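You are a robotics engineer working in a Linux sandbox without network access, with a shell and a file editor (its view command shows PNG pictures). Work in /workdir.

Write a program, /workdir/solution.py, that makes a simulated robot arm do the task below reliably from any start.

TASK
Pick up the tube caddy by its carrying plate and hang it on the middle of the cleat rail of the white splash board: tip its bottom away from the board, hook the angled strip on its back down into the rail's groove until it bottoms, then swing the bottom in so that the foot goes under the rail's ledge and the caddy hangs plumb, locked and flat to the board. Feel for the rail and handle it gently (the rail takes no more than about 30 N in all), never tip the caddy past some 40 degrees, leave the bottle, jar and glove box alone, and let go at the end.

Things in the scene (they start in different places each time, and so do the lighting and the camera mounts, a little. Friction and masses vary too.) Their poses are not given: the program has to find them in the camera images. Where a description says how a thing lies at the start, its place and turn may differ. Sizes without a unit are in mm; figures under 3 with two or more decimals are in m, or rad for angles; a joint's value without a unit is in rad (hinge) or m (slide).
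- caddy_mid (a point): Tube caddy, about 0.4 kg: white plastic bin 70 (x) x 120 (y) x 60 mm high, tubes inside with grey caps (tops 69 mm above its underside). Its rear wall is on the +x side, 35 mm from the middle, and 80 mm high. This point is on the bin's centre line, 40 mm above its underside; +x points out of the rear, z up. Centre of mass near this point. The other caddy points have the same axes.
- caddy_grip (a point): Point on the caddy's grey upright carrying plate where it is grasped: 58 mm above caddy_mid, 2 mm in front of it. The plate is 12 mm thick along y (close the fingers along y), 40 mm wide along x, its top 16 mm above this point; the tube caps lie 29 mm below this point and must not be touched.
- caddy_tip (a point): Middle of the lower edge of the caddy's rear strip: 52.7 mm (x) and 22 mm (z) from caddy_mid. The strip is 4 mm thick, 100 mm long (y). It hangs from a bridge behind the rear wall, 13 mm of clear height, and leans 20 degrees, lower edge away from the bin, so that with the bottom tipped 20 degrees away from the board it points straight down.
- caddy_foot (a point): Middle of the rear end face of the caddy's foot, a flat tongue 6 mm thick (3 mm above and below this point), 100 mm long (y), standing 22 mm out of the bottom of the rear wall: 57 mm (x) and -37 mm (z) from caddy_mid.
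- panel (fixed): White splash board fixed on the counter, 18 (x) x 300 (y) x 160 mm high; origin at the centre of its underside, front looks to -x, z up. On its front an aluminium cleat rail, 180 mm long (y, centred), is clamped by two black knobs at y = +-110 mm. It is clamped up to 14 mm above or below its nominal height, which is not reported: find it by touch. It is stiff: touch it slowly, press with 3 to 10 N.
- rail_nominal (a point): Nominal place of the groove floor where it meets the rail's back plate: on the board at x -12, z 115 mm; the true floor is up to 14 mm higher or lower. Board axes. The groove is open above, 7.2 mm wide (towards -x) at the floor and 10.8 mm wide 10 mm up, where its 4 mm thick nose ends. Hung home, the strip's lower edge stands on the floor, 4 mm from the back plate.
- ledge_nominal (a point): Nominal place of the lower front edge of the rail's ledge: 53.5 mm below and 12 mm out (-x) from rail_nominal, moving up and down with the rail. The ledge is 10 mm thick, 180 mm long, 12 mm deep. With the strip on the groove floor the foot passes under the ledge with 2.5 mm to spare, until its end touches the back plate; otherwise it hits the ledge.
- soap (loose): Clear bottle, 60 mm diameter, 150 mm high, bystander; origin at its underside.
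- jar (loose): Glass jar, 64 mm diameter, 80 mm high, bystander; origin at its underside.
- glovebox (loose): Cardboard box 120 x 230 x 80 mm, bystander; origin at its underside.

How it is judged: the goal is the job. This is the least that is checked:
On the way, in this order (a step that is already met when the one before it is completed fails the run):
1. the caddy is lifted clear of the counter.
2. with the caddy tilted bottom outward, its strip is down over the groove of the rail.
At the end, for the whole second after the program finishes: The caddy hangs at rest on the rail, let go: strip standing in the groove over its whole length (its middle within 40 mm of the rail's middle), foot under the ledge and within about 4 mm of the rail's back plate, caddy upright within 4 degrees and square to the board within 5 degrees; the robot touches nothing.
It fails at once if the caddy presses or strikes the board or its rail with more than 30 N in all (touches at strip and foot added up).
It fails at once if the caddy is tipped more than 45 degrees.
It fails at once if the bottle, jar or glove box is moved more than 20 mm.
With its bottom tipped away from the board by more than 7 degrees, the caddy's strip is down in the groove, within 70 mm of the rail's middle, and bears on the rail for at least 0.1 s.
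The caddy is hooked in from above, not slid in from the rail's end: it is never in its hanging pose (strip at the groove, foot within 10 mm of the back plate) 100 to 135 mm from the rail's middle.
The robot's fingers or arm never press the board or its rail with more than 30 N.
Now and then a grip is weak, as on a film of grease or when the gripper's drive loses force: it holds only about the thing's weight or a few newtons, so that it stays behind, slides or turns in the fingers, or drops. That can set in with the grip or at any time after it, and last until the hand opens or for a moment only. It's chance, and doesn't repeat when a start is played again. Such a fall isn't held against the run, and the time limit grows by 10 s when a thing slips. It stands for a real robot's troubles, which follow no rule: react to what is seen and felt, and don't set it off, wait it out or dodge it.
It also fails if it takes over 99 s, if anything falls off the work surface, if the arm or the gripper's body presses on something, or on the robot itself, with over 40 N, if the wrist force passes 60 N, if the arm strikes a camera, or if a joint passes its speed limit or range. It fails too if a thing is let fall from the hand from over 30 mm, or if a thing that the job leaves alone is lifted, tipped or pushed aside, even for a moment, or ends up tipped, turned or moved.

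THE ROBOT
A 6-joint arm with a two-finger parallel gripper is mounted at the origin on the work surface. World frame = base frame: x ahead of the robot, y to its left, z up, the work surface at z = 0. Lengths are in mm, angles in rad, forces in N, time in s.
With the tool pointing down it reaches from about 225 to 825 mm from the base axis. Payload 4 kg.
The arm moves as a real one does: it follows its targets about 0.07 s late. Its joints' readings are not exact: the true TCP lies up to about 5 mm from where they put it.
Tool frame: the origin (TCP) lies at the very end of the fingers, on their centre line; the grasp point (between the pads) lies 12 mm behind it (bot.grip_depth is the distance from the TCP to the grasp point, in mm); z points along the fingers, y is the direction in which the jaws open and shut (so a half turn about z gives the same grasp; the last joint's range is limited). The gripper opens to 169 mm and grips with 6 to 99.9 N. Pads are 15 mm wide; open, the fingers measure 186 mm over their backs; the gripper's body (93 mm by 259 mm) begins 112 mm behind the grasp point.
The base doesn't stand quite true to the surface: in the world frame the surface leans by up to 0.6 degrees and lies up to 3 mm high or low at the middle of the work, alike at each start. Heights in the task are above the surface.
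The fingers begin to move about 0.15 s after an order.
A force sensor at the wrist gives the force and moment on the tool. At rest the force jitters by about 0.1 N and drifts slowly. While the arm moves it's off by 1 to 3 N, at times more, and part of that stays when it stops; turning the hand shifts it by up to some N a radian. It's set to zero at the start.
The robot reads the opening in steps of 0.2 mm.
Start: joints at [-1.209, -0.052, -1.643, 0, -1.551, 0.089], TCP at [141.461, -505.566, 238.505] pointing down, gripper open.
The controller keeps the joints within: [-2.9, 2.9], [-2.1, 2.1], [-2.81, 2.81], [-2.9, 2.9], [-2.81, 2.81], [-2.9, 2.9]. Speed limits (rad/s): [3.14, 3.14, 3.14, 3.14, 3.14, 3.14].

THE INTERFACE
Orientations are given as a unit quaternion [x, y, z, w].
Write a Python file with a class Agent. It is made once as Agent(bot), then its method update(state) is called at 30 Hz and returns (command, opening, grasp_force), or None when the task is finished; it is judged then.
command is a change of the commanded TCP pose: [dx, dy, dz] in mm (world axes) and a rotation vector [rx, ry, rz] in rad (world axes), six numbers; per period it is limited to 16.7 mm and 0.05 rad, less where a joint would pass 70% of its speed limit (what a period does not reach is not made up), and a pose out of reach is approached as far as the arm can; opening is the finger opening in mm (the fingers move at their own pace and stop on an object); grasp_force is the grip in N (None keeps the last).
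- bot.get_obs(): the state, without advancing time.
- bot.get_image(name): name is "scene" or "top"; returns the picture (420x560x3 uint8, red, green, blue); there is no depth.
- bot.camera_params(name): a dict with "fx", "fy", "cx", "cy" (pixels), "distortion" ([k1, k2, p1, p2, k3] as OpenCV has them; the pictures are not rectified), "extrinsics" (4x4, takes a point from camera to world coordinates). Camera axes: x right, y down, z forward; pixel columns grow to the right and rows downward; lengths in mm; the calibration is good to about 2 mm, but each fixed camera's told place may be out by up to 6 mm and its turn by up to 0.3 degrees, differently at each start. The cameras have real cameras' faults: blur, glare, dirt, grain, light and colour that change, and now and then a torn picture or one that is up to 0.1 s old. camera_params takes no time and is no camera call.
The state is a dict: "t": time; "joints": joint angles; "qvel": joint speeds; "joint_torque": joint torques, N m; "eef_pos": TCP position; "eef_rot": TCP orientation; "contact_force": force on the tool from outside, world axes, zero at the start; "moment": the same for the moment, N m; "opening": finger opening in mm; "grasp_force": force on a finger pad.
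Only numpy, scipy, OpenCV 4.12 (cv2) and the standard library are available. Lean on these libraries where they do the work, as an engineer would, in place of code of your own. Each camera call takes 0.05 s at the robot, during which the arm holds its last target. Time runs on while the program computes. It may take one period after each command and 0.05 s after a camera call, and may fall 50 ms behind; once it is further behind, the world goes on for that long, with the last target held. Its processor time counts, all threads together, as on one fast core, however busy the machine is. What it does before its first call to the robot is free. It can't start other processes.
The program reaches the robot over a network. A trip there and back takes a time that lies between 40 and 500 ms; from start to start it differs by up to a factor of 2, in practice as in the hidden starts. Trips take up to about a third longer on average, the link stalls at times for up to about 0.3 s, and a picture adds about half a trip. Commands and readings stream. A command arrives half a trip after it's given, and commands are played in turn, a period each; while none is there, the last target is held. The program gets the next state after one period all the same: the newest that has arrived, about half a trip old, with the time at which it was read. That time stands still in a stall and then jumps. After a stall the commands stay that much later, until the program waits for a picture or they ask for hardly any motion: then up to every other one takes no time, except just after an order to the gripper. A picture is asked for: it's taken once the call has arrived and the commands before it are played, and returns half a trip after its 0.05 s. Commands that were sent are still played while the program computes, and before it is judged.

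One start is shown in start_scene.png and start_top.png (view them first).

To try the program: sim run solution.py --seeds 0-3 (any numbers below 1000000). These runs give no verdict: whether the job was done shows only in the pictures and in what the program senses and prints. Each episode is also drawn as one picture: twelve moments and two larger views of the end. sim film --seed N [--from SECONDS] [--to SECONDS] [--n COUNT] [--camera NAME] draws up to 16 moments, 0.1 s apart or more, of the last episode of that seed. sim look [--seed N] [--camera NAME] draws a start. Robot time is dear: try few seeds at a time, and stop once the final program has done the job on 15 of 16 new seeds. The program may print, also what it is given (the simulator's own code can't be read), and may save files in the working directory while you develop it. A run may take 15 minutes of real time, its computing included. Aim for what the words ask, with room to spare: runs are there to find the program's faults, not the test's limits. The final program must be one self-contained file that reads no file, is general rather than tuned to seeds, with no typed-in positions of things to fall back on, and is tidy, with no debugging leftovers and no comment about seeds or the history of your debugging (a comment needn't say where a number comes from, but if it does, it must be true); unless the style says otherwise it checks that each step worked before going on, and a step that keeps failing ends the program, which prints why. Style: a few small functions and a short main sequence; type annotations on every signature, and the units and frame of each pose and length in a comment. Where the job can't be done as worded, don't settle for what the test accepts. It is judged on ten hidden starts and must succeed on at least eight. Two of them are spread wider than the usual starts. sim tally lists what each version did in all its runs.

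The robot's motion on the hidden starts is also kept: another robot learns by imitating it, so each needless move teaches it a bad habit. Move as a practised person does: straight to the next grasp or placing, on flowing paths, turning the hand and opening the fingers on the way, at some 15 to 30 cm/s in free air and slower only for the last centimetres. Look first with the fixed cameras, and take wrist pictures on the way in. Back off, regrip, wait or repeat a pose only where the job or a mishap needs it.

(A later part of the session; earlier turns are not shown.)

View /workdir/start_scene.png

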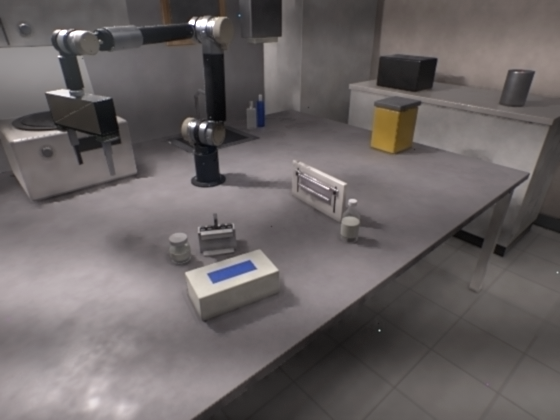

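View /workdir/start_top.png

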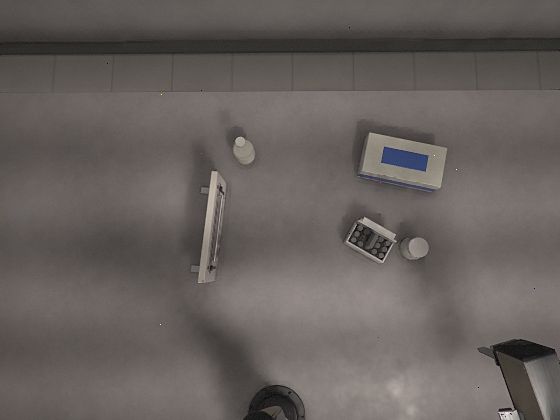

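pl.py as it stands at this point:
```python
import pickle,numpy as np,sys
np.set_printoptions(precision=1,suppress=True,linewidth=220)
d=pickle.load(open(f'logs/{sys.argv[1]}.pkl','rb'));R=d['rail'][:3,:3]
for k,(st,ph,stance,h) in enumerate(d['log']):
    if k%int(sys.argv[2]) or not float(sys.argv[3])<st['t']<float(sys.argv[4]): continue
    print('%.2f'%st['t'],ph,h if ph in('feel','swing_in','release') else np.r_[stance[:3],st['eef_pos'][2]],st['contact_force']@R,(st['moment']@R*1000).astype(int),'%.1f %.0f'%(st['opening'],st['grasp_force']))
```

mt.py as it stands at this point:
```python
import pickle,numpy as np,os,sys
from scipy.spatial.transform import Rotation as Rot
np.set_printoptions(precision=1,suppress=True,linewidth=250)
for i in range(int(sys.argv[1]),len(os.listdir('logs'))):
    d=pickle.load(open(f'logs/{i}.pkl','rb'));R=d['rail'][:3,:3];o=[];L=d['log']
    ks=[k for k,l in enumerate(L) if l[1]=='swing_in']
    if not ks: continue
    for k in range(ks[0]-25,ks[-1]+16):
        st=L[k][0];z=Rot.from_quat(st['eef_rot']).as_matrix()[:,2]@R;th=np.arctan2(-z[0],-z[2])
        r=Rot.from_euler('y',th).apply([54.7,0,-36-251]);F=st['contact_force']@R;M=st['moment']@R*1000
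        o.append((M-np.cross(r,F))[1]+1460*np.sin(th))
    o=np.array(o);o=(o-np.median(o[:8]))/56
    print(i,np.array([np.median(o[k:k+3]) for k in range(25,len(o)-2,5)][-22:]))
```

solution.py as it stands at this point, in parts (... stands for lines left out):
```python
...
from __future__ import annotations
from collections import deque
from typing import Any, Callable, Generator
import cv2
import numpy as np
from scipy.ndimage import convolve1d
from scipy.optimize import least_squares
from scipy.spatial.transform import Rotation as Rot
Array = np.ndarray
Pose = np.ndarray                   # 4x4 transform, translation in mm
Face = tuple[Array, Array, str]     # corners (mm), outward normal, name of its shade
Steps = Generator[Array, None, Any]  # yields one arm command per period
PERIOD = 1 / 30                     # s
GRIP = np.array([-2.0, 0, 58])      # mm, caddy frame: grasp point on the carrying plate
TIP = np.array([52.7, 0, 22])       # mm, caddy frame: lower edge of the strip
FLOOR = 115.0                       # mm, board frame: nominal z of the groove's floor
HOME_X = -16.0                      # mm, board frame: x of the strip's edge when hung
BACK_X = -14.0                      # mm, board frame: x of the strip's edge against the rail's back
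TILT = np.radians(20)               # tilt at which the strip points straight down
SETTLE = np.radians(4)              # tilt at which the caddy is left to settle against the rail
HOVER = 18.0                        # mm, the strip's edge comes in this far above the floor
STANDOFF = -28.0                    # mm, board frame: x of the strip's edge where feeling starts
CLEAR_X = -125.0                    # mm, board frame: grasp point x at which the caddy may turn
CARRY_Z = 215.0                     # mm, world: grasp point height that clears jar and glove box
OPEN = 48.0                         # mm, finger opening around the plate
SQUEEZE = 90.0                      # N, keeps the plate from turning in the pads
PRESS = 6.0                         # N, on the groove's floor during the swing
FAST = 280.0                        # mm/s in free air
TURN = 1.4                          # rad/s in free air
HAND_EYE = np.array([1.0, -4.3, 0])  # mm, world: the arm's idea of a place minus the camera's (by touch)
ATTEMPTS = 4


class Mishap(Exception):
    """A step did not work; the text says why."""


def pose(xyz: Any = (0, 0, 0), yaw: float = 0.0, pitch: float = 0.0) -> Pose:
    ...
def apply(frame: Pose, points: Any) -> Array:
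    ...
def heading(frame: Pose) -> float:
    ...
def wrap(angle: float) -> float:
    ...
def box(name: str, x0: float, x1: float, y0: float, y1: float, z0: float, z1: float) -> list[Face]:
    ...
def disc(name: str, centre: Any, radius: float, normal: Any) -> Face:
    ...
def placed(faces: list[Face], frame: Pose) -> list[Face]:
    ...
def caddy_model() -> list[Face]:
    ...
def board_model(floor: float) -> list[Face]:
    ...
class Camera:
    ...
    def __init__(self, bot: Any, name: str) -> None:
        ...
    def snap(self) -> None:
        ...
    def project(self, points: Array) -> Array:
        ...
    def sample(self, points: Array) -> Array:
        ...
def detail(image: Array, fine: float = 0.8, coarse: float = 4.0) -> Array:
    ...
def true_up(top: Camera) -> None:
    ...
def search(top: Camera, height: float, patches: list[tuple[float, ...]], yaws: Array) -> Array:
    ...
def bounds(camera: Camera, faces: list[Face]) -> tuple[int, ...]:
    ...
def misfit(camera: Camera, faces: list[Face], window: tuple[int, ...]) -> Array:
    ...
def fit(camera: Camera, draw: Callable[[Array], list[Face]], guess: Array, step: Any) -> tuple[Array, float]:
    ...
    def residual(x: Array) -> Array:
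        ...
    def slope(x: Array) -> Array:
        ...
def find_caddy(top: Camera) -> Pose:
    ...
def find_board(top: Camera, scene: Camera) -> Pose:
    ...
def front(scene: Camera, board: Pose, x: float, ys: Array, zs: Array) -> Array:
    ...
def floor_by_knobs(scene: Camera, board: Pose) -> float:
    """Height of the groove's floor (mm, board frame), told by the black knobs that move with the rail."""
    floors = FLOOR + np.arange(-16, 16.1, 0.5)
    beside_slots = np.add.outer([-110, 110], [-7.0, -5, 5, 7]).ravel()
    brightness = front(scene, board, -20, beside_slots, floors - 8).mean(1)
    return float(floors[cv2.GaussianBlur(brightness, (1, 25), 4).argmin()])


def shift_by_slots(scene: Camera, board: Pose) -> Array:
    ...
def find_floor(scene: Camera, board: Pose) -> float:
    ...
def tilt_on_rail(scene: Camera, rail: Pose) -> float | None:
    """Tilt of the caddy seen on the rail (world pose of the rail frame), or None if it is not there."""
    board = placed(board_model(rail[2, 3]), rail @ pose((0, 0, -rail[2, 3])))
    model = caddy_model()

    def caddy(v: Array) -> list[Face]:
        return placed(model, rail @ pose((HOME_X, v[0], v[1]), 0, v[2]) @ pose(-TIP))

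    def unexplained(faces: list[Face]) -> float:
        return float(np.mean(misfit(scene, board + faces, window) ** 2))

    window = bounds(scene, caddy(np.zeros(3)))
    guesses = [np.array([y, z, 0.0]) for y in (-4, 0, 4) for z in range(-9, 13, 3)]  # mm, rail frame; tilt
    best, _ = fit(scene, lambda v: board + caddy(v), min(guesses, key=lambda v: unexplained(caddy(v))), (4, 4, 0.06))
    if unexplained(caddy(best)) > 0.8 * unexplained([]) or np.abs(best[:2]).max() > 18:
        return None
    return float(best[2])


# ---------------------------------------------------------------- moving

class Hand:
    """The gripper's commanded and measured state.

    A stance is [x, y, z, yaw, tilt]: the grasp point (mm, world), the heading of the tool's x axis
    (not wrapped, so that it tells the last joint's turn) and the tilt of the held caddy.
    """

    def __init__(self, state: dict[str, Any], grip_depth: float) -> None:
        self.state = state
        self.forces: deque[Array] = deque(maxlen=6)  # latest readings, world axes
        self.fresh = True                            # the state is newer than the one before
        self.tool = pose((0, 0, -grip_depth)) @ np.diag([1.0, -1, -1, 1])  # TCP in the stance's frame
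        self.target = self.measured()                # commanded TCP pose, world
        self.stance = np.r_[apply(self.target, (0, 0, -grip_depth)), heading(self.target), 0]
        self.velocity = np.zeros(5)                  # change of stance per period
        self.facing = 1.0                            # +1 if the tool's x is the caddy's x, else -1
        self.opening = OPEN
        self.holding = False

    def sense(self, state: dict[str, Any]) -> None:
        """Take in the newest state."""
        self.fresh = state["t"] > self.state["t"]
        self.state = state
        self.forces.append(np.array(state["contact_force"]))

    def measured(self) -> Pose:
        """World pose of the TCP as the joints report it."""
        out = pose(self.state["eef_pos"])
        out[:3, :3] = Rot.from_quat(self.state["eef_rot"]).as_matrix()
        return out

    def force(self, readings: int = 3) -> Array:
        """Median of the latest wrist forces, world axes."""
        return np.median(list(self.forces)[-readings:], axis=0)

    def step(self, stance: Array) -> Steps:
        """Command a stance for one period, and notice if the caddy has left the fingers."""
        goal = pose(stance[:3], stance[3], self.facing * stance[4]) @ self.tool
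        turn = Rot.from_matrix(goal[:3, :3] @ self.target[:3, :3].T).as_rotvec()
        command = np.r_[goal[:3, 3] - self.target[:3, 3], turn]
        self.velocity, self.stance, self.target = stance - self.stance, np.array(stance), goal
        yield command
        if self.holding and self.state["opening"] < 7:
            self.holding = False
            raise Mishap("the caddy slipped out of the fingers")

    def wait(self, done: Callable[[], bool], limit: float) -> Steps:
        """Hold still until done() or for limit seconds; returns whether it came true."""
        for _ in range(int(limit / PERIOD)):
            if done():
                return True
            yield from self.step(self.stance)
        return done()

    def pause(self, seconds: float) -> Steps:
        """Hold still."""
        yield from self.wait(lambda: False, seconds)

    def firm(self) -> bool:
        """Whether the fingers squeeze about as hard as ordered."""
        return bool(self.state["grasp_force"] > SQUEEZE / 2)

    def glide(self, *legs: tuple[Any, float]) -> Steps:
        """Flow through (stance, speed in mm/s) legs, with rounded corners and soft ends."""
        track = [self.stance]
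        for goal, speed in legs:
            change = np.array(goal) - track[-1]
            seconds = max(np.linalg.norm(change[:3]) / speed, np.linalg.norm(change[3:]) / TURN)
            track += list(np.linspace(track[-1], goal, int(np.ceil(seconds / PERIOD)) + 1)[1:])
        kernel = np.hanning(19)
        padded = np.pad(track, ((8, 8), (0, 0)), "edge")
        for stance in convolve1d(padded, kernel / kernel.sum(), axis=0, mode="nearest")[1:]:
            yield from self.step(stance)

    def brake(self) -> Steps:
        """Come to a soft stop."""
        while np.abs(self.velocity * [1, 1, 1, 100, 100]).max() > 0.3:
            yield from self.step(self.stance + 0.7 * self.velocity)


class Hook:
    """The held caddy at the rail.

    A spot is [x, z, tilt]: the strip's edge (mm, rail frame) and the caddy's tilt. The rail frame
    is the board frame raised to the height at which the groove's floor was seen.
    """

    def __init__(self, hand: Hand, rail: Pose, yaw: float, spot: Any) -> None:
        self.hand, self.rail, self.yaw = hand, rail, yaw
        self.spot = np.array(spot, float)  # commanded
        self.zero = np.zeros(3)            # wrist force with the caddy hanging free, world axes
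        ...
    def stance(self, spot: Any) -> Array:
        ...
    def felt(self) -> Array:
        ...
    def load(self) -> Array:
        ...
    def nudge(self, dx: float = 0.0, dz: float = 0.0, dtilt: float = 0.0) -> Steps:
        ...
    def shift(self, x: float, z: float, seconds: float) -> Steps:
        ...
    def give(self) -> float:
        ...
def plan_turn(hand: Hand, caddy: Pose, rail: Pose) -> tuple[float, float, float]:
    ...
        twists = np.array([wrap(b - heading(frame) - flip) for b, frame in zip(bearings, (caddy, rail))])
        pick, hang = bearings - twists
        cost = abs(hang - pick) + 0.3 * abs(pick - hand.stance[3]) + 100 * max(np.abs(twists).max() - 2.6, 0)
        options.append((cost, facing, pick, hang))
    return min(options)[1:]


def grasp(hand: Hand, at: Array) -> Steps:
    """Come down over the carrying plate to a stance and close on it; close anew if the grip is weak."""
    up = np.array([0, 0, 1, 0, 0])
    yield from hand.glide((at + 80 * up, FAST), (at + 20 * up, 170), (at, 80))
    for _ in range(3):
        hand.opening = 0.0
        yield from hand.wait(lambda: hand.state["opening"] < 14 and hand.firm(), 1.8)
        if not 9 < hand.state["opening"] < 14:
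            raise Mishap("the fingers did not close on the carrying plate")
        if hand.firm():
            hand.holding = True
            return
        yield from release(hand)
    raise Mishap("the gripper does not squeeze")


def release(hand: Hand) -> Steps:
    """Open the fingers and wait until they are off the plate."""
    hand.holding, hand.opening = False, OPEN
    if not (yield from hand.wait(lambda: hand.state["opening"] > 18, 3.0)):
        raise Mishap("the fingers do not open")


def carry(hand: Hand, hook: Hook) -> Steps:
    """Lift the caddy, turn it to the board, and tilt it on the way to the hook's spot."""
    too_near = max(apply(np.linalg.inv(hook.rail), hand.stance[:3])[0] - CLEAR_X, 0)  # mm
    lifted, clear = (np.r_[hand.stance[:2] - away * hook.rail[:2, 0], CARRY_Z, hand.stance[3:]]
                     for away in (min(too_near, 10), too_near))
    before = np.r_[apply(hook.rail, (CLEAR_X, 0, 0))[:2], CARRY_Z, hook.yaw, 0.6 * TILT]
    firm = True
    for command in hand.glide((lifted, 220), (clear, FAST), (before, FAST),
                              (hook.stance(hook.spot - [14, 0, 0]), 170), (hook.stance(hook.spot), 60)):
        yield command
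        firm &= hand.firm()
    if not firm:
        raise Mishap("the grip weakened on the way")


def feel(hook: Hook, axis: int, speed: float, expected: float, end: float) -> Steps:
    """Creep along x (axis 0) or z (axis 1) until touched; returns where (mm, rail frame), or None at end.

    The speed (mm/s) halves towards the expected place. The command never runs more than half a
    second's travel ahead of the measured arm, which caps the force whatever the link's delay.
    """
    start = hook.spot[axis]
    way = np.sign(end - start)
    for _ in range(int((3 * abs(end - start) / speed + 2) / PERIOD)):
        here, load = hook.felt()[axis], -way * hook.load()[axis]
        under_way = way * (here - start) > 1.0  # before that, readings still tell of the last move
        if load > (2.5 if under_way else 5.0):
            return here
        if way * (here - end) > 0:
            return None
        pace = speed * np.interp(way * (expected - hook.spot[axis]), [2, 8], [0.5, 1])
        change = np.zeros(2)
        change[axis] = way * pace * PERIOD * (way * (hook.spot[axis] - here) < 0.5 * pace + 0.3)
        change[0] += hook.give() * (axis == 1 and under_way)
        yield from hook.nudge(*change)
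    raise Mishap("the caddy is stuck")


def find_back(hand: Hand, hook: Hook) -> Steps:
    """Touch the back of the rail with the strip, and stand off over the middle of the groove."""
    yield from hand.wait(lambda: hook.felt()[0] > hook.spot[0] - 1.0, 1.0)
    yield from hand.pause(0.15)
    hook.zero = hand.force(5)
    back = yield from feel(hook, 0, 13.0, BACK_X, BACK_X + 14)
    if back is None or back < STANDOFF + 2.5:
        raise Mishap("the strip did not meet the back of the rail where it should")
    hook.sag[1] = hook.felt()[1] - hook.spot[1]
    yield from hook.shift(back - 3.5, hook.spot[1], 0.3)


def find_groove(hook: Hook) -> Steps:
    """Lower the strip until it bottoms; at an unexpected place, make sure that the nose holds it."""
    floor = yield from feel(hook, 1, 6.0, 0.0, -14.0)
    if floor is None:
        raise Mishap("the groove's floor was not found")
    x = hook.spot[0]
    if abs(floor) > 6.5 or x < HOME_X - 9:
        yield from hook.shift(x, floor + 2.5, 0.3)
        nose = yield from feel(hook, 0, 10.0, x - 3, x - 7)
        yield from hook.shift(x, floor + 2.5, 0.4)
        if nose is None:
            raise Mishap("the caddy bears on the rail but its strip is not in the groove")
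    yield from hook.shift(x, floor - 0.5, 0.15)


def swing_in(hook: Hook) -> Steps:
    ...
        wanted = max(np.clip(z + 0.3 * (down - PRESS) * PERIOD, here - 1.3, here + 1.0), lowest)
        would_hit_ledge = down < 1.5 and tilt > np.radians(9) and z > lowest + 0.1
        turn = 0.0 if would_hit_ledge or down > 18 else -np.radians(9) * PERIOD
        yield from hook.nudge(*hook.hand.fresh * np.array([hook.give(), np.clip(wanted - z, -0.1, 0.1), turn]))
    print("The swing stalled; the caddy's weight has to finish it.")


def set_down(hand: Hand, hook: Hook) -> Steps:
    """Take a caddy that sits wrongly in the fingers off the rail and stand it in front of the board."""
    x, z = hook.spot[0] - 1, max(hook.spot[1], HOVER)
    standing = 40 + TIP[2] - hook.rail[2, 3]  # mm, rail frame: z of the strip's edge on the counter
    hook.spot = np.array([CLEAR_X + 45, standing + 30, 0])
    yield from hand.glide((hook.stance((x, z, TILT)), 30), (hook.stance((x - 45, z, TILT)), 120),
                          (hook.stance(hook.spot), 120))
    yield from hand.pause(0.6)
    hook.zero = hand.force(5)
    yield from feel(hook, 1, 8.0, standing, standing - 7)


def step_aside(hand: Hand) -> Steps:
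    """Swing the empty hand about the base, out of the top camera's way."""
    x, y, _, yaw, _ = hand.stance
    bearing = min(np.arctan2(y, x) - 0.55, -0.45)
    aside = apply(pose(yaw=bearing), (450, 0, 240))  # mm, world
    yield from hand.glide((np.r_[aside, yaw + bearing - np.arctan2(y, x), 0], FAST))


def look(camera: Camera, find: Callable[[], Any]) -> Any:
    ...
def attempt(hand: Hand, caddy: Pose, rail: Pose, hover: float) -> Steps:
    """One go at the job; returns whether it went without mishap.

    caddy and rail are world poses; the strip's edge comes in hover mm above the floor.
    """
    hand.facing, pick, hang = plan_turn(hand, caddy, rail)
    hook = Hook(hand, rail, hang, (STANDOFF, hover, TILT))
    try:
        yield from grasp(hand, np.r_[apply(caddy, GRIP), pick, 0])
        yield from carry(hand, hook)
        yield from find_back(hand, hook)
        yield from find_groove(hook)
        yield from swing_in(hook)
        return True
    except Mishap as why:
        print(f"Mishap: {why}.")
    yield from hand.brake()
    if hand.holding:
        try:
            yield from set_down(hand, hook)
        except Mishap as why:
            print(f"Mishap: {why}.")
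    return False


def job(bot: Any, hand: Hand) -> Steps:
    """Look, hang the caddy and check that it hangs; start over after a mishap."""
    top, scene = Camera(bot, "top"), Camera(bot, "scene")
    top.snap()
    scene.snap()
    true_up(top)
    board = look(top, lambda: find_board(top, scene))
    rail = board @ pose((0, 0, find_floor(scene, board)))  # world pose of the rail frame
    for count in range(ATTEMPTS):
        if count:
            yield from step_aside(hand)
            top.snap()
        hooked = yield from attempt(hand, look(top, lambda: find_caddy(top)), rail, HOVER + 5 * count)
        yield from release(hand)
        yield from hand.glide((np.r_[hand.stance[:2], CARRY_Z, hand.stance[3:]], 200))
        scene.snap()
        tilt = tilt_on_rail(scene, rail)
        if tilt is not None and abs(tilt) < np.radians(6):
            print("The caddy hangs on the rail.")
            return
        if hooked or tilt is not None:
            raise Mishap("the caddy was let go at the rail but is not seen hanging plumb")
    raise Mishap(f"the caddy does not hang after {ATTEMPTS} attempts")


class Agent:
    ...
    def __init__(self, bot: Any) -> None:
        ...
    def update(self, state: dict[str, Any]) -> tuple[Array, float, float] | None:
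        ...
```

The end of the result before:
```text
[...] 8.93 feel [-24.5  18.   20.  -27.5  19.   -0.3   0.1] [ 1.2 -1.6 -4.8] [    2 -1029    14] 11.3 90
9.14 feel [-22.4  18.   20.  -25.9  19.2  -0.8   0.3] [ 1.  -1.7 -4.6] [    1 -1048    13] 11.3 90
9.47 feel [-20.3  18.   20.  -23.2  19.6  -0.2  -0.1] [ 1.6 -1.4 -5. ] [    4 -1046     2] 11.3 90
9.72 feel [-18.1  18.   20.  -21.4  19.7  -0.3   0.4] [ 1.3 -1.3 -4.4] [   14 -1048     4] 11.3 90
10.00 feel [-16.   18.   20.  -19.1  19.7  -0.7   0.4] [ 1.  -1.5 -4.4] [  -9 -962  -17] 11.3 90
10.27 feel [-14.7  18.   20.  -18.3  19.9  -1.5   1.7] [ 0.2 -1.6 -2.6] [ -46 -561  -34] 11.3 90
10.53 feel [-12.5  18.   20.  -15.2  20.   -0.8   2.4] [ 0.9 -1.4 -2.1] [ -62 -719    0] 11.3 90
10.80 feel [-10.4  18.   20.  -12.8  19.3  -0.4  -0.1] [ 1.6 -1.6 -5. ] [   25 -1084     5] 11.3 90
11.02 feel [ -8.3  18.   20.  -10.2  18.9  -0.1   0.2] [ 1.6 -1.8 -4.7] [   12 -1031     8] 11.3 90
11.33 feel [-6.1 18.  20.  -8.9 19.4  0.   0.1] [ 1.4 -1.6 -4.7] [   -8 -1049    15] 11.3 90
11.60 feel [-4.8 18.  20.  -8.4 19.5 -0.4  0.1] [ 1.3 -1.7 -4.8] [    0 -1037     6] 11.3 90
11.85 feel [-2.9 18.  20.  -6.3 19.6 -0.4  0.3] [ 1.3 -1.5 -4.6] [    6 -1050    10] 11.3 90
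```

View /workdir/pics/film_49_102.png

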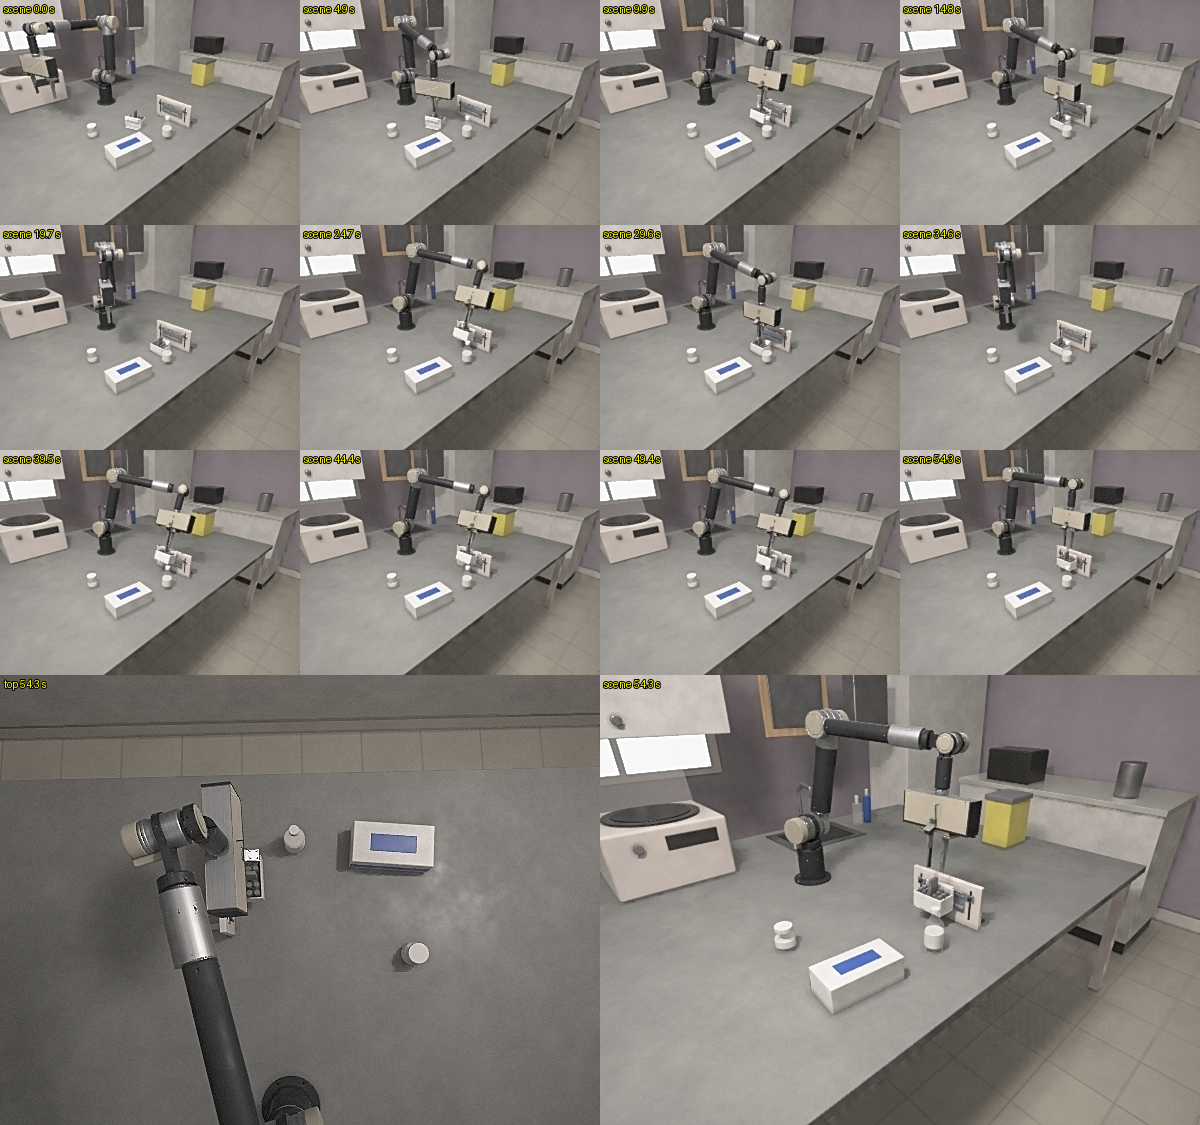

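```bash
cd /workdir; python3 - <<'E'
s=open('solution.py').read()
def rep(a,b,n=1):
    global s
    assert s.count(a)==n,a
    s=s.replace(a,b)
def between(a,b,new):
    global s
    i=s.index(a);j=s.index(b);s=s[:i]+new+s[j:]
between("def grasp(","def release",'''def close(hand: Hand) -> Steps:
    """Close the fingers on the carrying plate."""
    hand.opening = 0.0
    yield from hand.wait(lambda: hand.state["opening"] < 13, 2.0)
    yield from hand.wait(hand.firm, 0.3)
    if not 9 < hand.state["opening"] < 13:
        raise Mishap("the fingers did not close on the carrying plate")
    hand.holding = True


''')
between("def carry(","def feel",'''def carry(hand: Hand, hook: Hook) -> Steps:
    """Lift the caddy, turn it to the board and tilt it on the way to the hook's spot.

    Returns True on arrival; stops and returns False as soon as the grip is felt to be weak.
    """
    too_near = max(apply(np.linalg.inv(hook.rail), hand.stance[:3])[0] - CLEAR_X, 0)  # mm
    lifted, clear = (np.r_[hand.stance[:2] - away * hook.rail[:2, 0], CARRY_Z, hand.stance[3:]]
                     for away in (min(too_near, 10), too_near))
    before = np.r_[apply(hook.rail, (CLEAR_X, 0, 0))[:2], CARRY_Z, hook.yaw, 0.6 * TILT]
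    for command in hand.glide((lifted, 220), (clear, FAST), (before, FAST),
                              (hook.stance(hook.spot - [14, 0, 0]), 170), (hook.stance(hook.spot), 60)):
        yield command
        if not hand.firm():
            yield from hand.brake()
            return False
    return True


def fetch(hand: Hand, stand: Hook, hook: Hook) -> Steps:
    """Bring the caddy from where it stands to the hook's spot; put it back and regrip if the grip is weak."""
    at, up = stand.stance((0, 0, 0)), np.array([0, 0, 1, 0, 0])  # stance, and 1 mm up
    yield from hand.glide((at + 80 * up, FAST), (at + 20 * up, 170), (at, 80))
    for _ in range(3):
        yield from close(hand)
        if (yield from carry(hand, hook)):
            return
        if np.linalg.norm(hand.stance[:2] - at[:2]) > 12:
            raise Mishap("the grip weakened on the way")
        print("The grip is weak; gripping anew.")
        if hand.stance[2] > at[2] + 2:
            yield from lower(stand, min(hand.stance[2] - at[2], 28))
        yield from release(hand)
        yield from hand.glide((at, 80))
    raise Mishap("the gripper does not squeeze")


''')
between("def set_down(","def step_aside",'''def lower(stand: Hook, height: float, *legs: tuple[Array, float]) -> Steps:
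    """Glide by the legs to a height (mm) above a standing place, and feel down to the counter."""
    stand.spot = np.array([0, height, 0.0])
    yield from stand.hand.glide(*legs, (stand.stance(stand.spot), 150))
    yield from stand.hand.pause(0.5)
    stand.zero = stand.hand.force(5)
    yield from feel(stand, 1, 8.0, 0.0, -7.0)


def set_down(hand: Hand, hook: Hook) -> Steps:
    """Stand a caddy that may sit wrongly in the fingers on the counter in front of the board."""
    place = hook.rail @ pose((CLEAR_X + 45, 0, 40 + TIP[2] - hook.rail[2, 3]))  # strip's edge, world
    stand = Hook(hand, place, hook.yaw, (0, 0, 0))
    x, y, _ = apply(np.linalg.inv(hook.rail), hand.stance[:3])  # mm, rail frame
    if x > CLEAR_X + 25 and abs(y) < 30:
        unhooked = hand.stance + [0, 0, max(HOVER - hook.spot[1], 0), 0, 0]
        legs = (unhooked, 30), (unhooked - np.r_[45 * hook.rail[:3, 0], 0, 0], 120)
    else:
        legs = [(np.r_[over[:2], CARRY_Z, over[3:]], FAST) for over in (hand.stance, stand.stance(stand.spot))]
    yield from lower(stand, 28, *legs)


''')
rep('''        yield from grasp(hand, np.r_[apply(caddy, GRIP), pick, 0])
        yield from carry(hand, hook)
''','''        yield from fetch(hand, Hook(hand, caddy @ pose(TIP), pick, (0, 0, 0)), hook)
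''')
rep('''    """The held caddy at the rail.

    A spot is [x, z, tilt]: the strip's edge (mm, rail frame) and the caddy's tilt. The rail frame
    is the board frame raised to the height at which the groove's floor was seen.
''','''    """The held caddy, steered by its strip's edge.

    A spot is [x, z, tilt]: the strip's edge (mm, rail frame) and the caddy's tilt. The rail frame
    is the board frame raised to the height at which the groove's floor was seen. On the counter, the
    world pose of the standing caddy's strip edge takes the rail frame's place.
''')
rep("ATTEMPTS = 4","ATTEMPTS = 5")
rep("HOVER + 5 * count","HOVER + 5 * min(count, 2)")
open('solution.py','w').write(s)
w=open('wrap.txt').read().replace("'grasp carry","'close lower carry").replace("if isinstance(x,Hook): LOG","if isinstance(x,Hook) and name!='lower': LOG")
open('wrap.txt','w').write(w)
E
mk(){ cat solution.py wrap.txt > $1; cat >> $1 <<E
def fault(s,st,r):
    h=LOG['hook'];ph=LOG['ph'];F=LOG.setdefault('F',{})
    if 't' not in F and ($2): F['t']=st['t'];print('inject',st['t'])
    if 't' in F and r[1]>20: F['over']=1
    return (r[0],r[1],6.) if 't' in F and 'over' not in F and st['t']<F['t']+$3 else r
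E
}
mk f1.py "ph=='close' and st['opening']<30" 99
mk f2.py "ph=='carry' and s.hand.stance[2]>200" 0.5
cat solution.py wrap.txt > f3.py; echo "_ff=find_floor
def find_floor(*a): return _ff(*a)-12" >> f3.py
for k in 1 2 3; do sim run f$k.py --seeds $((39+k))-$((39+k)); done
```

```text
seed 40: ran (27.4 s, 0.47 s of it while the program computed)
  peaks (forces smoothed over 0.04 s; joint_speed as a share of its limit): {'wrist_N': 7.46, 'joint_speed': 0.29}
  printed:
    inject 4.625
    The grip is weak; gripping anew.
    The caddy hangs on the rail.
    close@4.7 carry@5.2 feel1@9.7=1.7 lower@9.7 release@10.2 close@11.4 carry@13.8 feel0@16.4=-12.7 feel1@22.1=-3.4 swing@24.1 felt[-16.9  -3.4] tilt4.4 load[0.7 3.1] release@24.5 SEEN -1.9
    peak side -6.6 0.9 down 10.3 rail [524.6 166.2 123.5] facing -1.0 q6 2.20
    log 25
seed 40 drawn, picture: /workdir/pics/film_52_40.png
1 run
seed 41: ran (36.11 s, 0.74 s of it while the program computed)
  peaks (forces smoothed over 0.04 s; joint_speed as a share of its limit): {'wrist_N': 8.54, 'joint_speed': 0.52}
  printed:
    inject 5.6
    Mishap: the grip weakened on the way.
    The caddy hangs on the rail.
    close@4.9 carry@6.2 feel1@13.1=3.6 lower@13.1 set_down@13.1 release@13.5 SEEN None step_aside@17.2 close@20.9 carry@22.7 feel0@25.4=-10.6 feel1@29.8=2.7 swing@32.9 felt[-14.3  -0.7] tilt6.8 load[-1.3 10.1] release@33.4 SEEN 1.4
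    peak side -7.2 1.3 down 10.0 rail [673.8 160.7 125.5] facing -1.0 q6 1.70
    log 26
seed 41 drawn, picture: /workdir/pics/film_53_41.png
1 run
seed 42: ran (33.26 s, 0.8 s of it while the program computed)
  peaks (forces smoothed over 0.04 s; joint_speed as a share of its limit): {'wrist_N': 14.87, 'joint_speed': 0.34}
  printed:
    Mishap: the strip did not meet the back of the rail where it should.
    The caddy hangs on the rail.
    close@5.2 carry@7.7 feel0@8.8=-26.8 feel1@16.4=1.6 lower@16.4 set_down@16.4 release@17.0 SEEN None step_aside@20.3 close@23.8 carry@25.7 feel0@26.7=-25.4 feel1@27.0=23.2 feel0@27.3=-21.1 swing@29.7 felt[-20.5  20.4] tilt6.2 load[8.  5.1] release@30.3 SEEN -0.3
    peak side -4.8 12.8 down 8.5 rail [454.6 116.   92. ] facing -1.0 q6 1.91
    log 27
seed 42 drawn, picture: /workdir/pics/film_54_42.png
1 run
```

```bash
cd /workdir; python3 pl.py 26 4 29.2 31.6; echo; python3 pl.py 27 4 23.5 30.8
```

```bash
cd /workdir; sim film --seed 42 --from 25 --to 33 --n 8
```

```text
29.23 feel [-14.1   2.9  20.  -13.7   4.8   0.    0.1] [-0.2  0.3 -3.6] [  -5 -944   -5] 11.5 90
29.39 feel [-14.1   2.4  20.  -13.7   4.1  -0.2   0. ] [-0.4  0.5 -3.6] [   4 -937    0] 11.5 90
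29.53 feel [-14.1   2.   20.  -13.7   3.5  -0.1   0. ] [-0.3  0.  -3.7] [  -3 -930   -2] 11.5 90
29.64 feel [-14.2   1.6  20.  -13.7   3.1  -0.1   0. ] [-0.4  0.  -3.7] [  -8 -916   -4] 11.5 90
29.78 feel [-14.2   1.2  20.  -13.9   2.7  -0.2   2.4] [-0.5  0.7 -1.1] [  46 -829  -12] 11.5 90
29.93 feel [-14.2   2.2  20.  -14.    2.5  -0.2   3.7] [-0.4  0.9  0.4] [  99 -776  -44] 11.5 90
30.06 swing_in [-14.2   2.1  18.8 -14.2   2.3  -0.1   5.5] [-0.3  1.4  2.1] [  88 -706  -42] 11.5 90
30.20 swing_in [-14.2   2.1  17.6 -14.2   2.3   0.1   5.8] [0.3 1.1 2.2] [ 100 -786  -30] 11.5 90
30.32 swing_in [-14.1   2.   16.4 -14.3   0.3   0.4   5.9] [ 0.1  0.8 -5.1] [ 168 -920  -62] 11.5 90
30.43 swing_in [-14.1   1.6  15.2 -14.4  -0.2   0.2   3.3] [-0.   0.6 -0.6] [-128 -819   15] 11.5 90
30.59 swing_in [-14.1   1.2  14.  -14.2   0.1   0.1   2. ] [-0.1  0.4 -2.3] [   0 -725  -18] 11.5 90
30.73 swing_in [-14.1   1.   14.  -14.    0.3  -0.3   0.4] [-0.4  0.2 -3.7] [  -4 -670  -10] 11.5 90
30.85 swing_in [-14.1   0.8  14.  -14.    0.6  -0.1   0.3] [-0.3  0.1 -3.4] [  -9 -608  -12] 11.5 90
30.99 swing_in [-14.1   0.5  14.  -16.3   0.9  -0.7  -0. ] [-2.   0.8 -3.4] [  38 -395  -20] 11.5 90
31.13 swing_in [-14.1   0.3  14.  -14.5   0.8  -0.1   0.2] [-0.5  0.5 -3.6] [  -7 -634   -5] 11.5 90
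31.26 swing_in [-14.2   0.1  14.  -14.    0.8  -0.8   0.3] [-0.4  0.4 -3.9] [ -12 -630   -5] 11.5 90
31.38 swing_in [-14.2  -0.2  14.  -14.6   0.8  -0.3  -0. ] [-0.4  0.3 -3.8] [   0 -626   -8] 11.5 90
31.48 swing_in [-14.2  -0.3  14.  -14.5   0.7  -0.1  -0.2] [-0.3  0.5 -4. ] [  -6 -642    0] 11.5 90

23.61 close [489.8 -15.1  98.   88.2] [-0.3 -0.1  0.1] [-20  -5   8] 45.1 0
23.76 close [489.8 -15.1  98.   88.2] [-0.2 -2.9  0.1] [392   5  12] 12.5 3
23.88 carry [489.8 -15.1  99.1  88.2] [-0.3  0.6  0.5] [-84 -30  23] 11.5 90
24.01 carry [489.8 -15.1 107.7  88.2] [-0.2  0.4  0.7] [-75 -30  17] 11.5 90
24.14 carry [489.8 -15.1 128.4  88.1] [-0.1  0.5  1. ] [-71 -20  24] 11.5 90
24.27 carry [489.8 -15.1 156.5  88.2] [-0.2  0.4  1.1] [-98 -14  13] 11.5 90
24.41 carry [489.7 -14.8 184.6  91.8] [-0.2 -0.  -6.7] [17 42 13] 11.5 90
24.52 carry [489.  -12.2 205.  108.7] [ 0.2 -0.2 -5.9] [-8 47 16] 11.5 90
24.70 carry [487.   -5.2 210.4 145.8] [ 0.1 -1.2 -4. ] [-38  41   7] 11.5 90
24.82 carry [483.9   6.3 201.9 172.3] [ 0.9 -1.1 -4.3] [ -80 -116   22] 11.5 90
24.95 carry [480.3  19.9 187.6 192.3] [ 0.   0.2 -3.7] [-43  26   7] 11.5 90
25.10 carry [476.9  32.5 175.  201.6] [-0.2 -1.  -2.3] [-135 -292   29] 11.5 90
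25.23 carry [474.3  42.1 168.8 193.5] [ 1.8 -0.4 -3.2] [ -23 -721   17] 11.5 90
25.37 carry [472.8  48.  167.6 179.1] [ 0.5 -0.3 -4.7] [ -23 -859    5] 11.5 90
25.50 carry [472.1  50.7 167.5 167.2] [-0.3  0.3 -5.5] [   58 -1113     1] 11.5 90
25.60 carry [471.9  51.2 167.5 162.5] [-0.2 -0.4 -5.2] [  -32 -1106     8] 11.5 90
25.73 carry [471.9  51.2 167.5 159.5] [-0.2 -0.3 -5.2] [    0 -1080    11] 11.5 90
25.90 carry [471.9  51.2 167.5 158.8] [-0.3 -0.1 -4.7] [   -1 -1062    19] 11.5 90
26.02 feel [-27.1  23.   20.  -27.6  24.9   0.2   0. ] [-0.1 -0.2 -4.6] [  -27 -1057    24] 11.5 90
26.09 feel [-25.4  23.   20.  -27.8  24.7  -0.   -0. ] [-0.5 -0.3 -4.6] [   -8 -1026    20] 11.5 90
26.29 feel [-23.7  23.   20.  -27.8  24.5  -0.1   0.1] [-0.3 -0.3 -4.5] [  -19 -1022    21] 11.5 90
26.43 feel [-21.9  23.   20.  -27.5  24.4  -0.1   0.2] [-0.4 -0.2 -4.7] [  -23 -1018    22] 11.5 90
26.54 feel [-20.7  23.   20.  -26.9  24.2  -0.3   0.7] [-0.6 -0.2 -3.9] [ -46 -891   -6] 11.5 90
26.67 feel [-19.9  23.   20.  -25.9  24.4  -2.    3.3] [-2.6 -0.2 -0.4] [-126 -180  -42] 11.5 90
26.83 feel [-22.7  23.   20.  -24.6  23.2  -4.3   7.1] [-5.6 -0.4  3.1] [-203  803  -38] 11.5 90
26.97 feel [-26.8  23.   20.  -21.3  23.2  -1.5   7.7] [-1.8  0.2  3.1] [ -75 -223  -18] 11.5 90
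27.06 feel [-28.9  23.6  20.  -19.6  22.5  -1.7   6.7] [-0.7  1.  -4.8] [ 199 -870  -53] 11.5 90
27.22 feel [-28.9  24.8  20.  -19.1  21.9   0.1   0.3] [-0.7  0.3 -4.1] [   61 -1007   -15] 11.5 90
27.34 feel [-28.9  25.7  20.  -21.1  21.6   8.2   1.8] [10.2  1.9 -2.9] [  579 -3932  -221] 11.5 90
27.49 feel [-28.9  25.7  20.  -21.4  21.5  12.8   2.2] [12.5  1.3 -2.4] [  474 -4587  -176] 11.5 90
27.62 feel [-28.9  25.7  20.  -21.4  21.8  12.3   2. ] [11.9  1.2 -2.7] [  374 -4440  -169] 11.5 90
27.75 feel [-28.9  24.9  20.  -21.4  22.1  11.6   1.8] [11.3  0.8 -2.9] [  281 -4256  -143] 11.5 90
27.89 swing_in [-28.8  22.6  19.7 -21.4  22.1  11.5   1.6] [11.2  0.6 -2.9] [  274 -4253  -137] 11.5 90
28.02 swing_in [-28.4  22.4  18.5 -21.4  22.1  11.5   1.7] [11.2  0.8 -2.9] [  266 -4246  -135] 11.5 90
28.15 swing_in [-28.1  22.3  17.6 -21.4  22.1  11.4   1.6] [11.1  0.7 -3. ] [  268 -4249  -139] 11.5 90
28.23 swing_in [-27.8  22.2  16.7 -21.4  22.1  11.2   1.9] [11.   2.  -2.3] [  619 -4106  -215] 11.5 90
28.43 swing_in [-27.4  22.2  15.5 -21.7  21.3  12.1   7.8] [11.8  0.6  3.1] [  296 -4252  -143] 11.5 90
28.55 swing_in [-27.   22.1  14.3 -21.6  21.1  11.5   8.1] [11.3  0.2  3.6] [  234 -4011  -121] 11.5 90
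28.69 swing_in [-26.6  22.   13.1 -21.4  21.   11.3   7.9] [10.9  0.7  3. ] [  150 -3862  -109] 11.5 90
28.82 swing_in [-26.2  22.   11.9 -21.3  21.   10.4   7.5] [10.2 -0.   2.7] [   76 -3675   -95] 11.5 90
28.89 swing_in [-25.9  22.   11.  -21.3  21.   10.3   7.5] [10.1  0.2  2.9] [   59 -3592   -92] 11.5 90
29.07 swing_in [-25.5  21.8   9.8 -21.1  20.8   9.5   6.8] [ 8.9 -0.2  2.1] [  -35 -3361   -67] 11.5 90
29.22 swing_in [-25.1  21.6   8.6 -20.9  20.6   9.2   6.3] [ 9.1 -0.5  1.6] [ -132 -3146   -67] 11.5 90
29.26 swing_in [-24.9  21.6   8.  -20.8  20.6   9.    6.3] [ 8.8 -0.6  1.7] [ -141 -3057   -64] 11.5 90
29.26 swing_in [-24.9  21.6   8.  -20.8  20.6   9.    6.3] [ 8.8 -0.6  1.7] [ -141 -3057   -64] 11.5 90
29.62 swing_in [-24.5  21.4   6.8 -20.6  20.4   7.9   5. ] [ 7.6 -1.1  0.4] [ -249 -2835   -44] 11.5 90
29.76 release [-24.3  21.4   6.2 -20.4  20.4   8.1   5.2] [ 8.  -0.6  1. ] [ -193 -2638   -87] 11.5 90
29.89 release [-24.3  21.4   6.2 -19.9  21.1  10.    7.8] [10.1  0.1  3.2] [   69 -2727  -143] 11.5 90
29.98 release [-24.3  21.4   6.2 -19.7  21.3  10.6   8.8] [10.9  0.7  5.3] [  224 -2504  -180] 11.5 90
30.14 release [-24.3  21.4   6.2 -18.8  22.4  13.1  11.4] [13.1  0.6  6.8] [  178 -2497  -166] 11.5 90
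30.29 release [-24.3  21.4   6.2 -21.4  22.4   1.3   5.2] [-0.4 -0.8 -0.8] [ -76 -171   18] 18.4 0
30.43 release [-24.3  21.4   6.2 -24.2  22.1  -0.3   4.4] [ 0.  -0.6 -0.3] [ -50 -201   19] 44.2 0
30.56 release [-24.3  21.4   6.2 -24.5  21.9   0.4   4.6] [ 0.1 -0.2 -0.1] [ -18 -190    1] 47.8 0
30.68 release [-24.3  21.4   6.2 -24.6  21.8   0.3   4.7] [ 0.  -0.1  0.1] [  -9 -190    0] 48.0 0
```

```text
picture: /workdir/pics/part_0_42.png
```

View /workdir/pics/part_0_42.png

```bash
cd /workdir; python3 - <<'E'
s=open('solution.py').read()
def rep(a,b,n=1):
    global s
    assert s.count(a)==n,a
    s=s.replace(a,b)
rep("back < STANDOFF + 2.5:","back < BACK_X - 7:  # that far out it is the nose, or a caddy turned in the fingers")
rep("back - 3.5","back - 4.3")
rep("if abs(floor) > 6.5 or x < HOME_X - 9:","if abs(floor) > 6.5:")
rep("at an unexpected place, make","at an unexpected height, make")
open('solution.py','w').write(s)
E
awk 'length>120' solution.py
cat solution.py wrap.txt > f3.py; echo "_ff=find_floor
def find_floor(*a): return _ff(*a)-12" >> f3.py;  sim run f3.py --seeds 42-42; cat solution.py wrap.txt > dev.py; sim run dev.py --seeds 50-53 | grep -v drawn; python3 mt.py 28
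```

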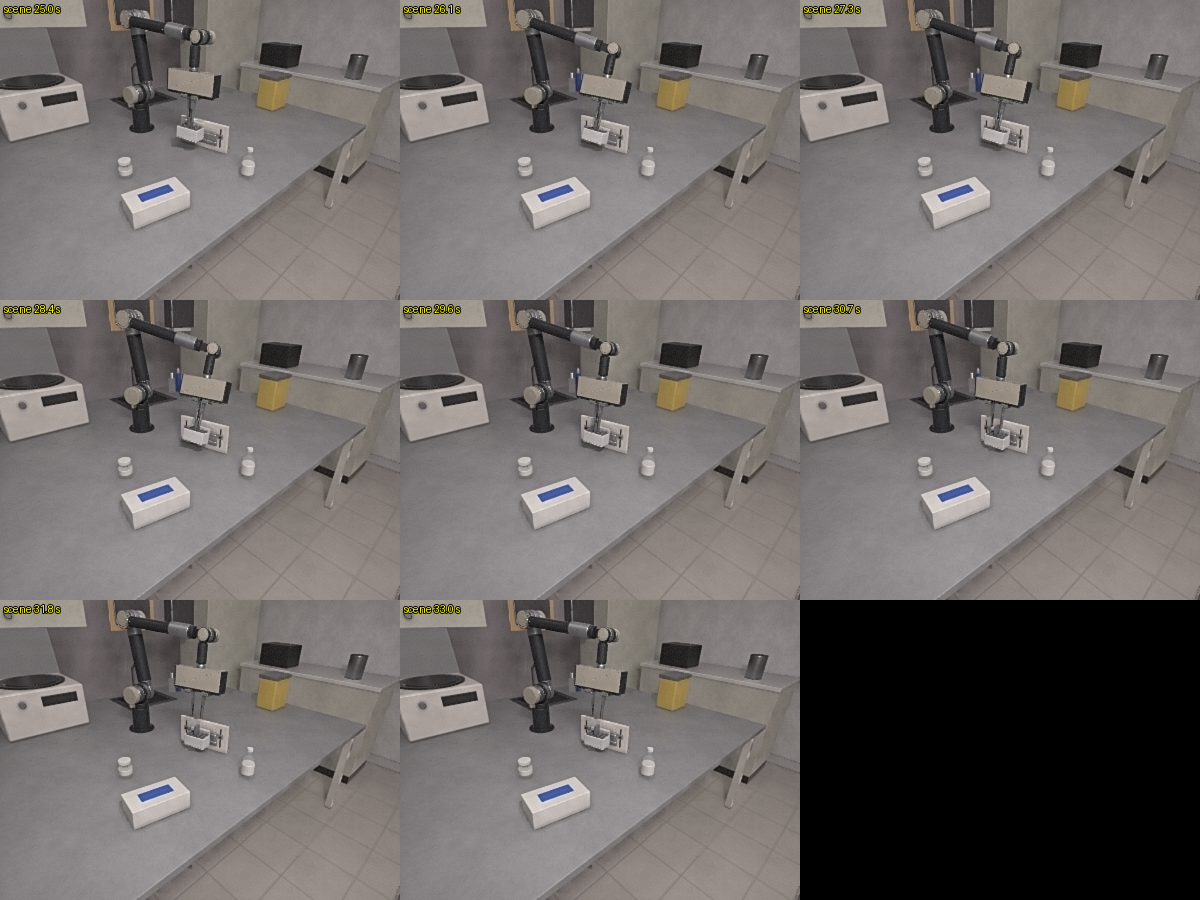

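```text
seed 42: ran (58.0 s, 0.86 s of it while the program computed)
  peaks (forces smoothed over 0.04 s; joint_speed as a share of its limit): {'wrist_N': 20.23, 'joint_speed': 0.34}
  printed:
    Mishap: the strip did not meet the back of the rail where it should.
    Mishap: the strip did not meet the back of the rail where it should.
    The caddy hangs on the rail.
    close@5.1 carry@7.7 feel0@8.7=-26.9 feel1@16.5=1.6 lower@16.5 set_down@16.5 release@17.0 SEEN None step_aside@20.3 close@23.6 carry@25.5 feel0@26.6=-25.6 feel1@34.2=2.4 lower@34.2 set_down@34.2 release@34.7 SEEN None step_aside@37.8 close@41.4 carry@43.3 feel0@46.0=-11.8 feel1@49.4=12.3 feel0@50.7=-17.3 swing@54.4 felt[-16.6  11.7] tilt3.8 load[-0.7 10.3] release@55.0 SEEN -0.1
    peak side -9.0 7.3 down 15.8 rail [454.6 116.   92. ] facing -1.0 q6 1.91
    log 28
seed 42 drawn, picture: /workdir/pics/film_55_42.png
1 run
seed 50: ran (20.48 s, 0.44 s of it while the program computed)
  peaks (forces smoothed over 0.04 s; joint_speed as a share of its limit): {'wrist_N': 11.68, 'joint_speed': 0.31}
  printed:
    The caddy hangs on the rail.
    close@4.1 carry@7.4 feel0@10.3=-9.8 feel1@14.9=-0.5 swing@16.9 felt[-14.6  -0.2] tilt3.8 load[-1.  8.] release@17.6 SEEN -2.4
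    peak side -9.2 2.0 down 16.6 rail [551.  191.1 109. ] facing 1.0 q6 1.63
    log 31
seed 51: ran (18.74 s, 0.45 s of it while the program computed)
  peaks (forces smoothed over 0.04 s; joint_speed as a share of its limit): {'wrist_N': 7.46, 'joint_speed': 0.29}
  printed:
    The caddy hangs on the rail.
    close@4.5 carry@7.3 feel0@10.3=-10.3 feel1@13.7=2.8 swing@15.7 felt[-13.9   2.7] tilt3.8 load[-1.5  6.1] release@16.1 SEEN -1.4
    peak side -6.2 4.1 down 9.0 rail [609.8 273.7 126. ] facing -1.0 q6 2.18
    log 32
seed 52: ran (20.38 s, 0.57 s of it while the program computed)
  peaks (forces smoothed over 0.04 s; joint_speed as a share of its limit): {'wrist_N': 8.13, 'joint_speed': 0.63}
  printed:
    The caddy hangs on the rail.
    close@5.3 carry@8.2 feel0@11.2=-12.7 feel1@14.9=2.9 swing@16.9 felt[-17.   3.] tilt3.8 load[0.1 3.1] release@17.5 SEEN -1.1
    peak side -6.4 2.9 down 10.8 rail [491.7 236.  115. ] facing -1.0 q6 2.35
    log 30
seed 53: ran (18.97 s, 0.55 s of it while the program computed)
  peaks (forces smoothed over 0.04 s; joint_speed as a share of its limit): {'wrist_N': 8.22, 'joint_speed': 0.58}
  printed:
    The caddy hangs on the rail.
    close@5.2 carry@8.6 feel0@10.9=-12.8 feel1@13.7=5.8 swing@15.7 felt[-16.7   6.1] tilt3.8 load[0.6 4.8] release@16.1 SEEN -1.1
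    peak side -7.2 0.7 down 11.2 rail [499.8 316.2  99. ] facing -1.0 q6 2.00
    log 29
4 run
28 [ 0.  -0.4  0.8  0.7  0.1 -0.3  0.2 -0.5 -0.2 -0.6  0.2 -1.2  0.8  1.2  1.2  4.7  2.9  4.2 -1.   2.1  3.2  5.2]
29 [ 1.7  1.8  2.   2.9  1.4  2.6 -0.9  1.4  1.9  1.7  2.4  3.7  3.   1.4]
30 [0.6 0.2 2.2 1.1 1.9 1.2 2.9 0.1 2.  2.5 1.6 2.9 3.5 1.6]
31 [ 0.4  0.9  4.1  2.3 -0.7  3.3  3.8  1.6  2.4  4.   3.3  2.2  3.1  1.8]
32 [ 0.  -0.2  0.8 -0.5 -1.3  1.9 -0.1  1.   1.1 -1.3  0.   0.4  1.4  4.2]
```

```bash
cd /workdir; sed -i 's/^HOVER = 18.0 /HOVER = 20.0 /; s/np.arange(-16, 16.1, 0.5)/np.arange(-14, 16.1, 0.5)/' solution.py; sim run solution.py --seeds 200-207
```

```text
seed 200: ran (21.47 s, 0.42 s of it while the program computed)
  peaks (forces smoothed over 0.04 s; joint_speed as a share of its limit): {'wrist_N': 8.26, 'joint_speed': 0.53}
  printed:
    The caddy hangs on the rail.
seed 201: ran (22.12 s, 0.42 s of it while the program computed)
  peaks (forces smoothed over 0.04 s; joint_speed as a share of its limit): {'wrist_N': 12.28, 'joint_speed': 0.51}
  printed:
    The caddy hangs on the rail.
seed 202: ran (20.37 s, 0.47 s of it while the program computed)
  peaks (forces smoothed over 0.04 s; joint_speed as a share of its limit): {'wrist_N': 9.92, 'joint_speed': 0.23}
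  printed:
    The caddy hangs on the rail.
seed 203: ran (21.02 s, 0.41 s of it while the program computed)
  peaks (forces smoothed over 0.04 s; joint_speed as a share of its limit): {'wrist_N': 8.3, 'joint_speed': 0.35}
  printed:
    The caddy hangs on the rail.
seed 204: ran (19.12 s, 0.42 s of it while the program computed)
  peaks (forces smoothed over 0.04 s; joint_speed as a share of its limit): {'wrist_N': 8.12, 'joint_speed': 0.28}
  printed:
    The caddy hangs on the rail.
seed 205: ran (21.91 s, 0.4 s of it while the program computed)
  peaks (forces smoothed over 0.04 s; joint_speed as a share of its limit): {'wrist_N': 8.42, 'joint_speed': 0.4}
  printed:
    The caddy hangs on the rail.
seed 206: ran (35.2 s, 0.63 s of it while the program computed)
  peaks (forces smoothed over 0.04 s; joint_speed as a share of its limit): {'wrist_N': 7.39, 'joint_speed': 0.54}
  printed:
    Mishap: the grip weakened on the way.
    The caddy hangs on the rail.
seed 207: ran (21.71 s, 0.47 s of it while the program computed)
  peaks (forces smoothed over 0.04 s; joint_speed as a share of its limit): {'wrist_N': 9.56, 'joint_speed': 0.55}
  printed:
    The caddy hangs on the rail.
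seed 200 drawn, picture: /workdir/pics/film_67_200.png
seed 201 drawn, picture: /workdir/pics/film_67_201.png
seed 202 drawn, picture: /workdir/pics/film_67_202.png
seed 203 drawn, picture: /workdir/pics/film_67_203.png
seed 204 drawn, picture: /workdir/pics/film_67_204.png
seed 205 drawn, picture: /workdir/pics/film_67_205.png
seed 206 drawn, picture: /workdir/pics/film_67_206.png
seed 207 drawn, picture: /workdir/pics/film_67_207.png
8 run
```

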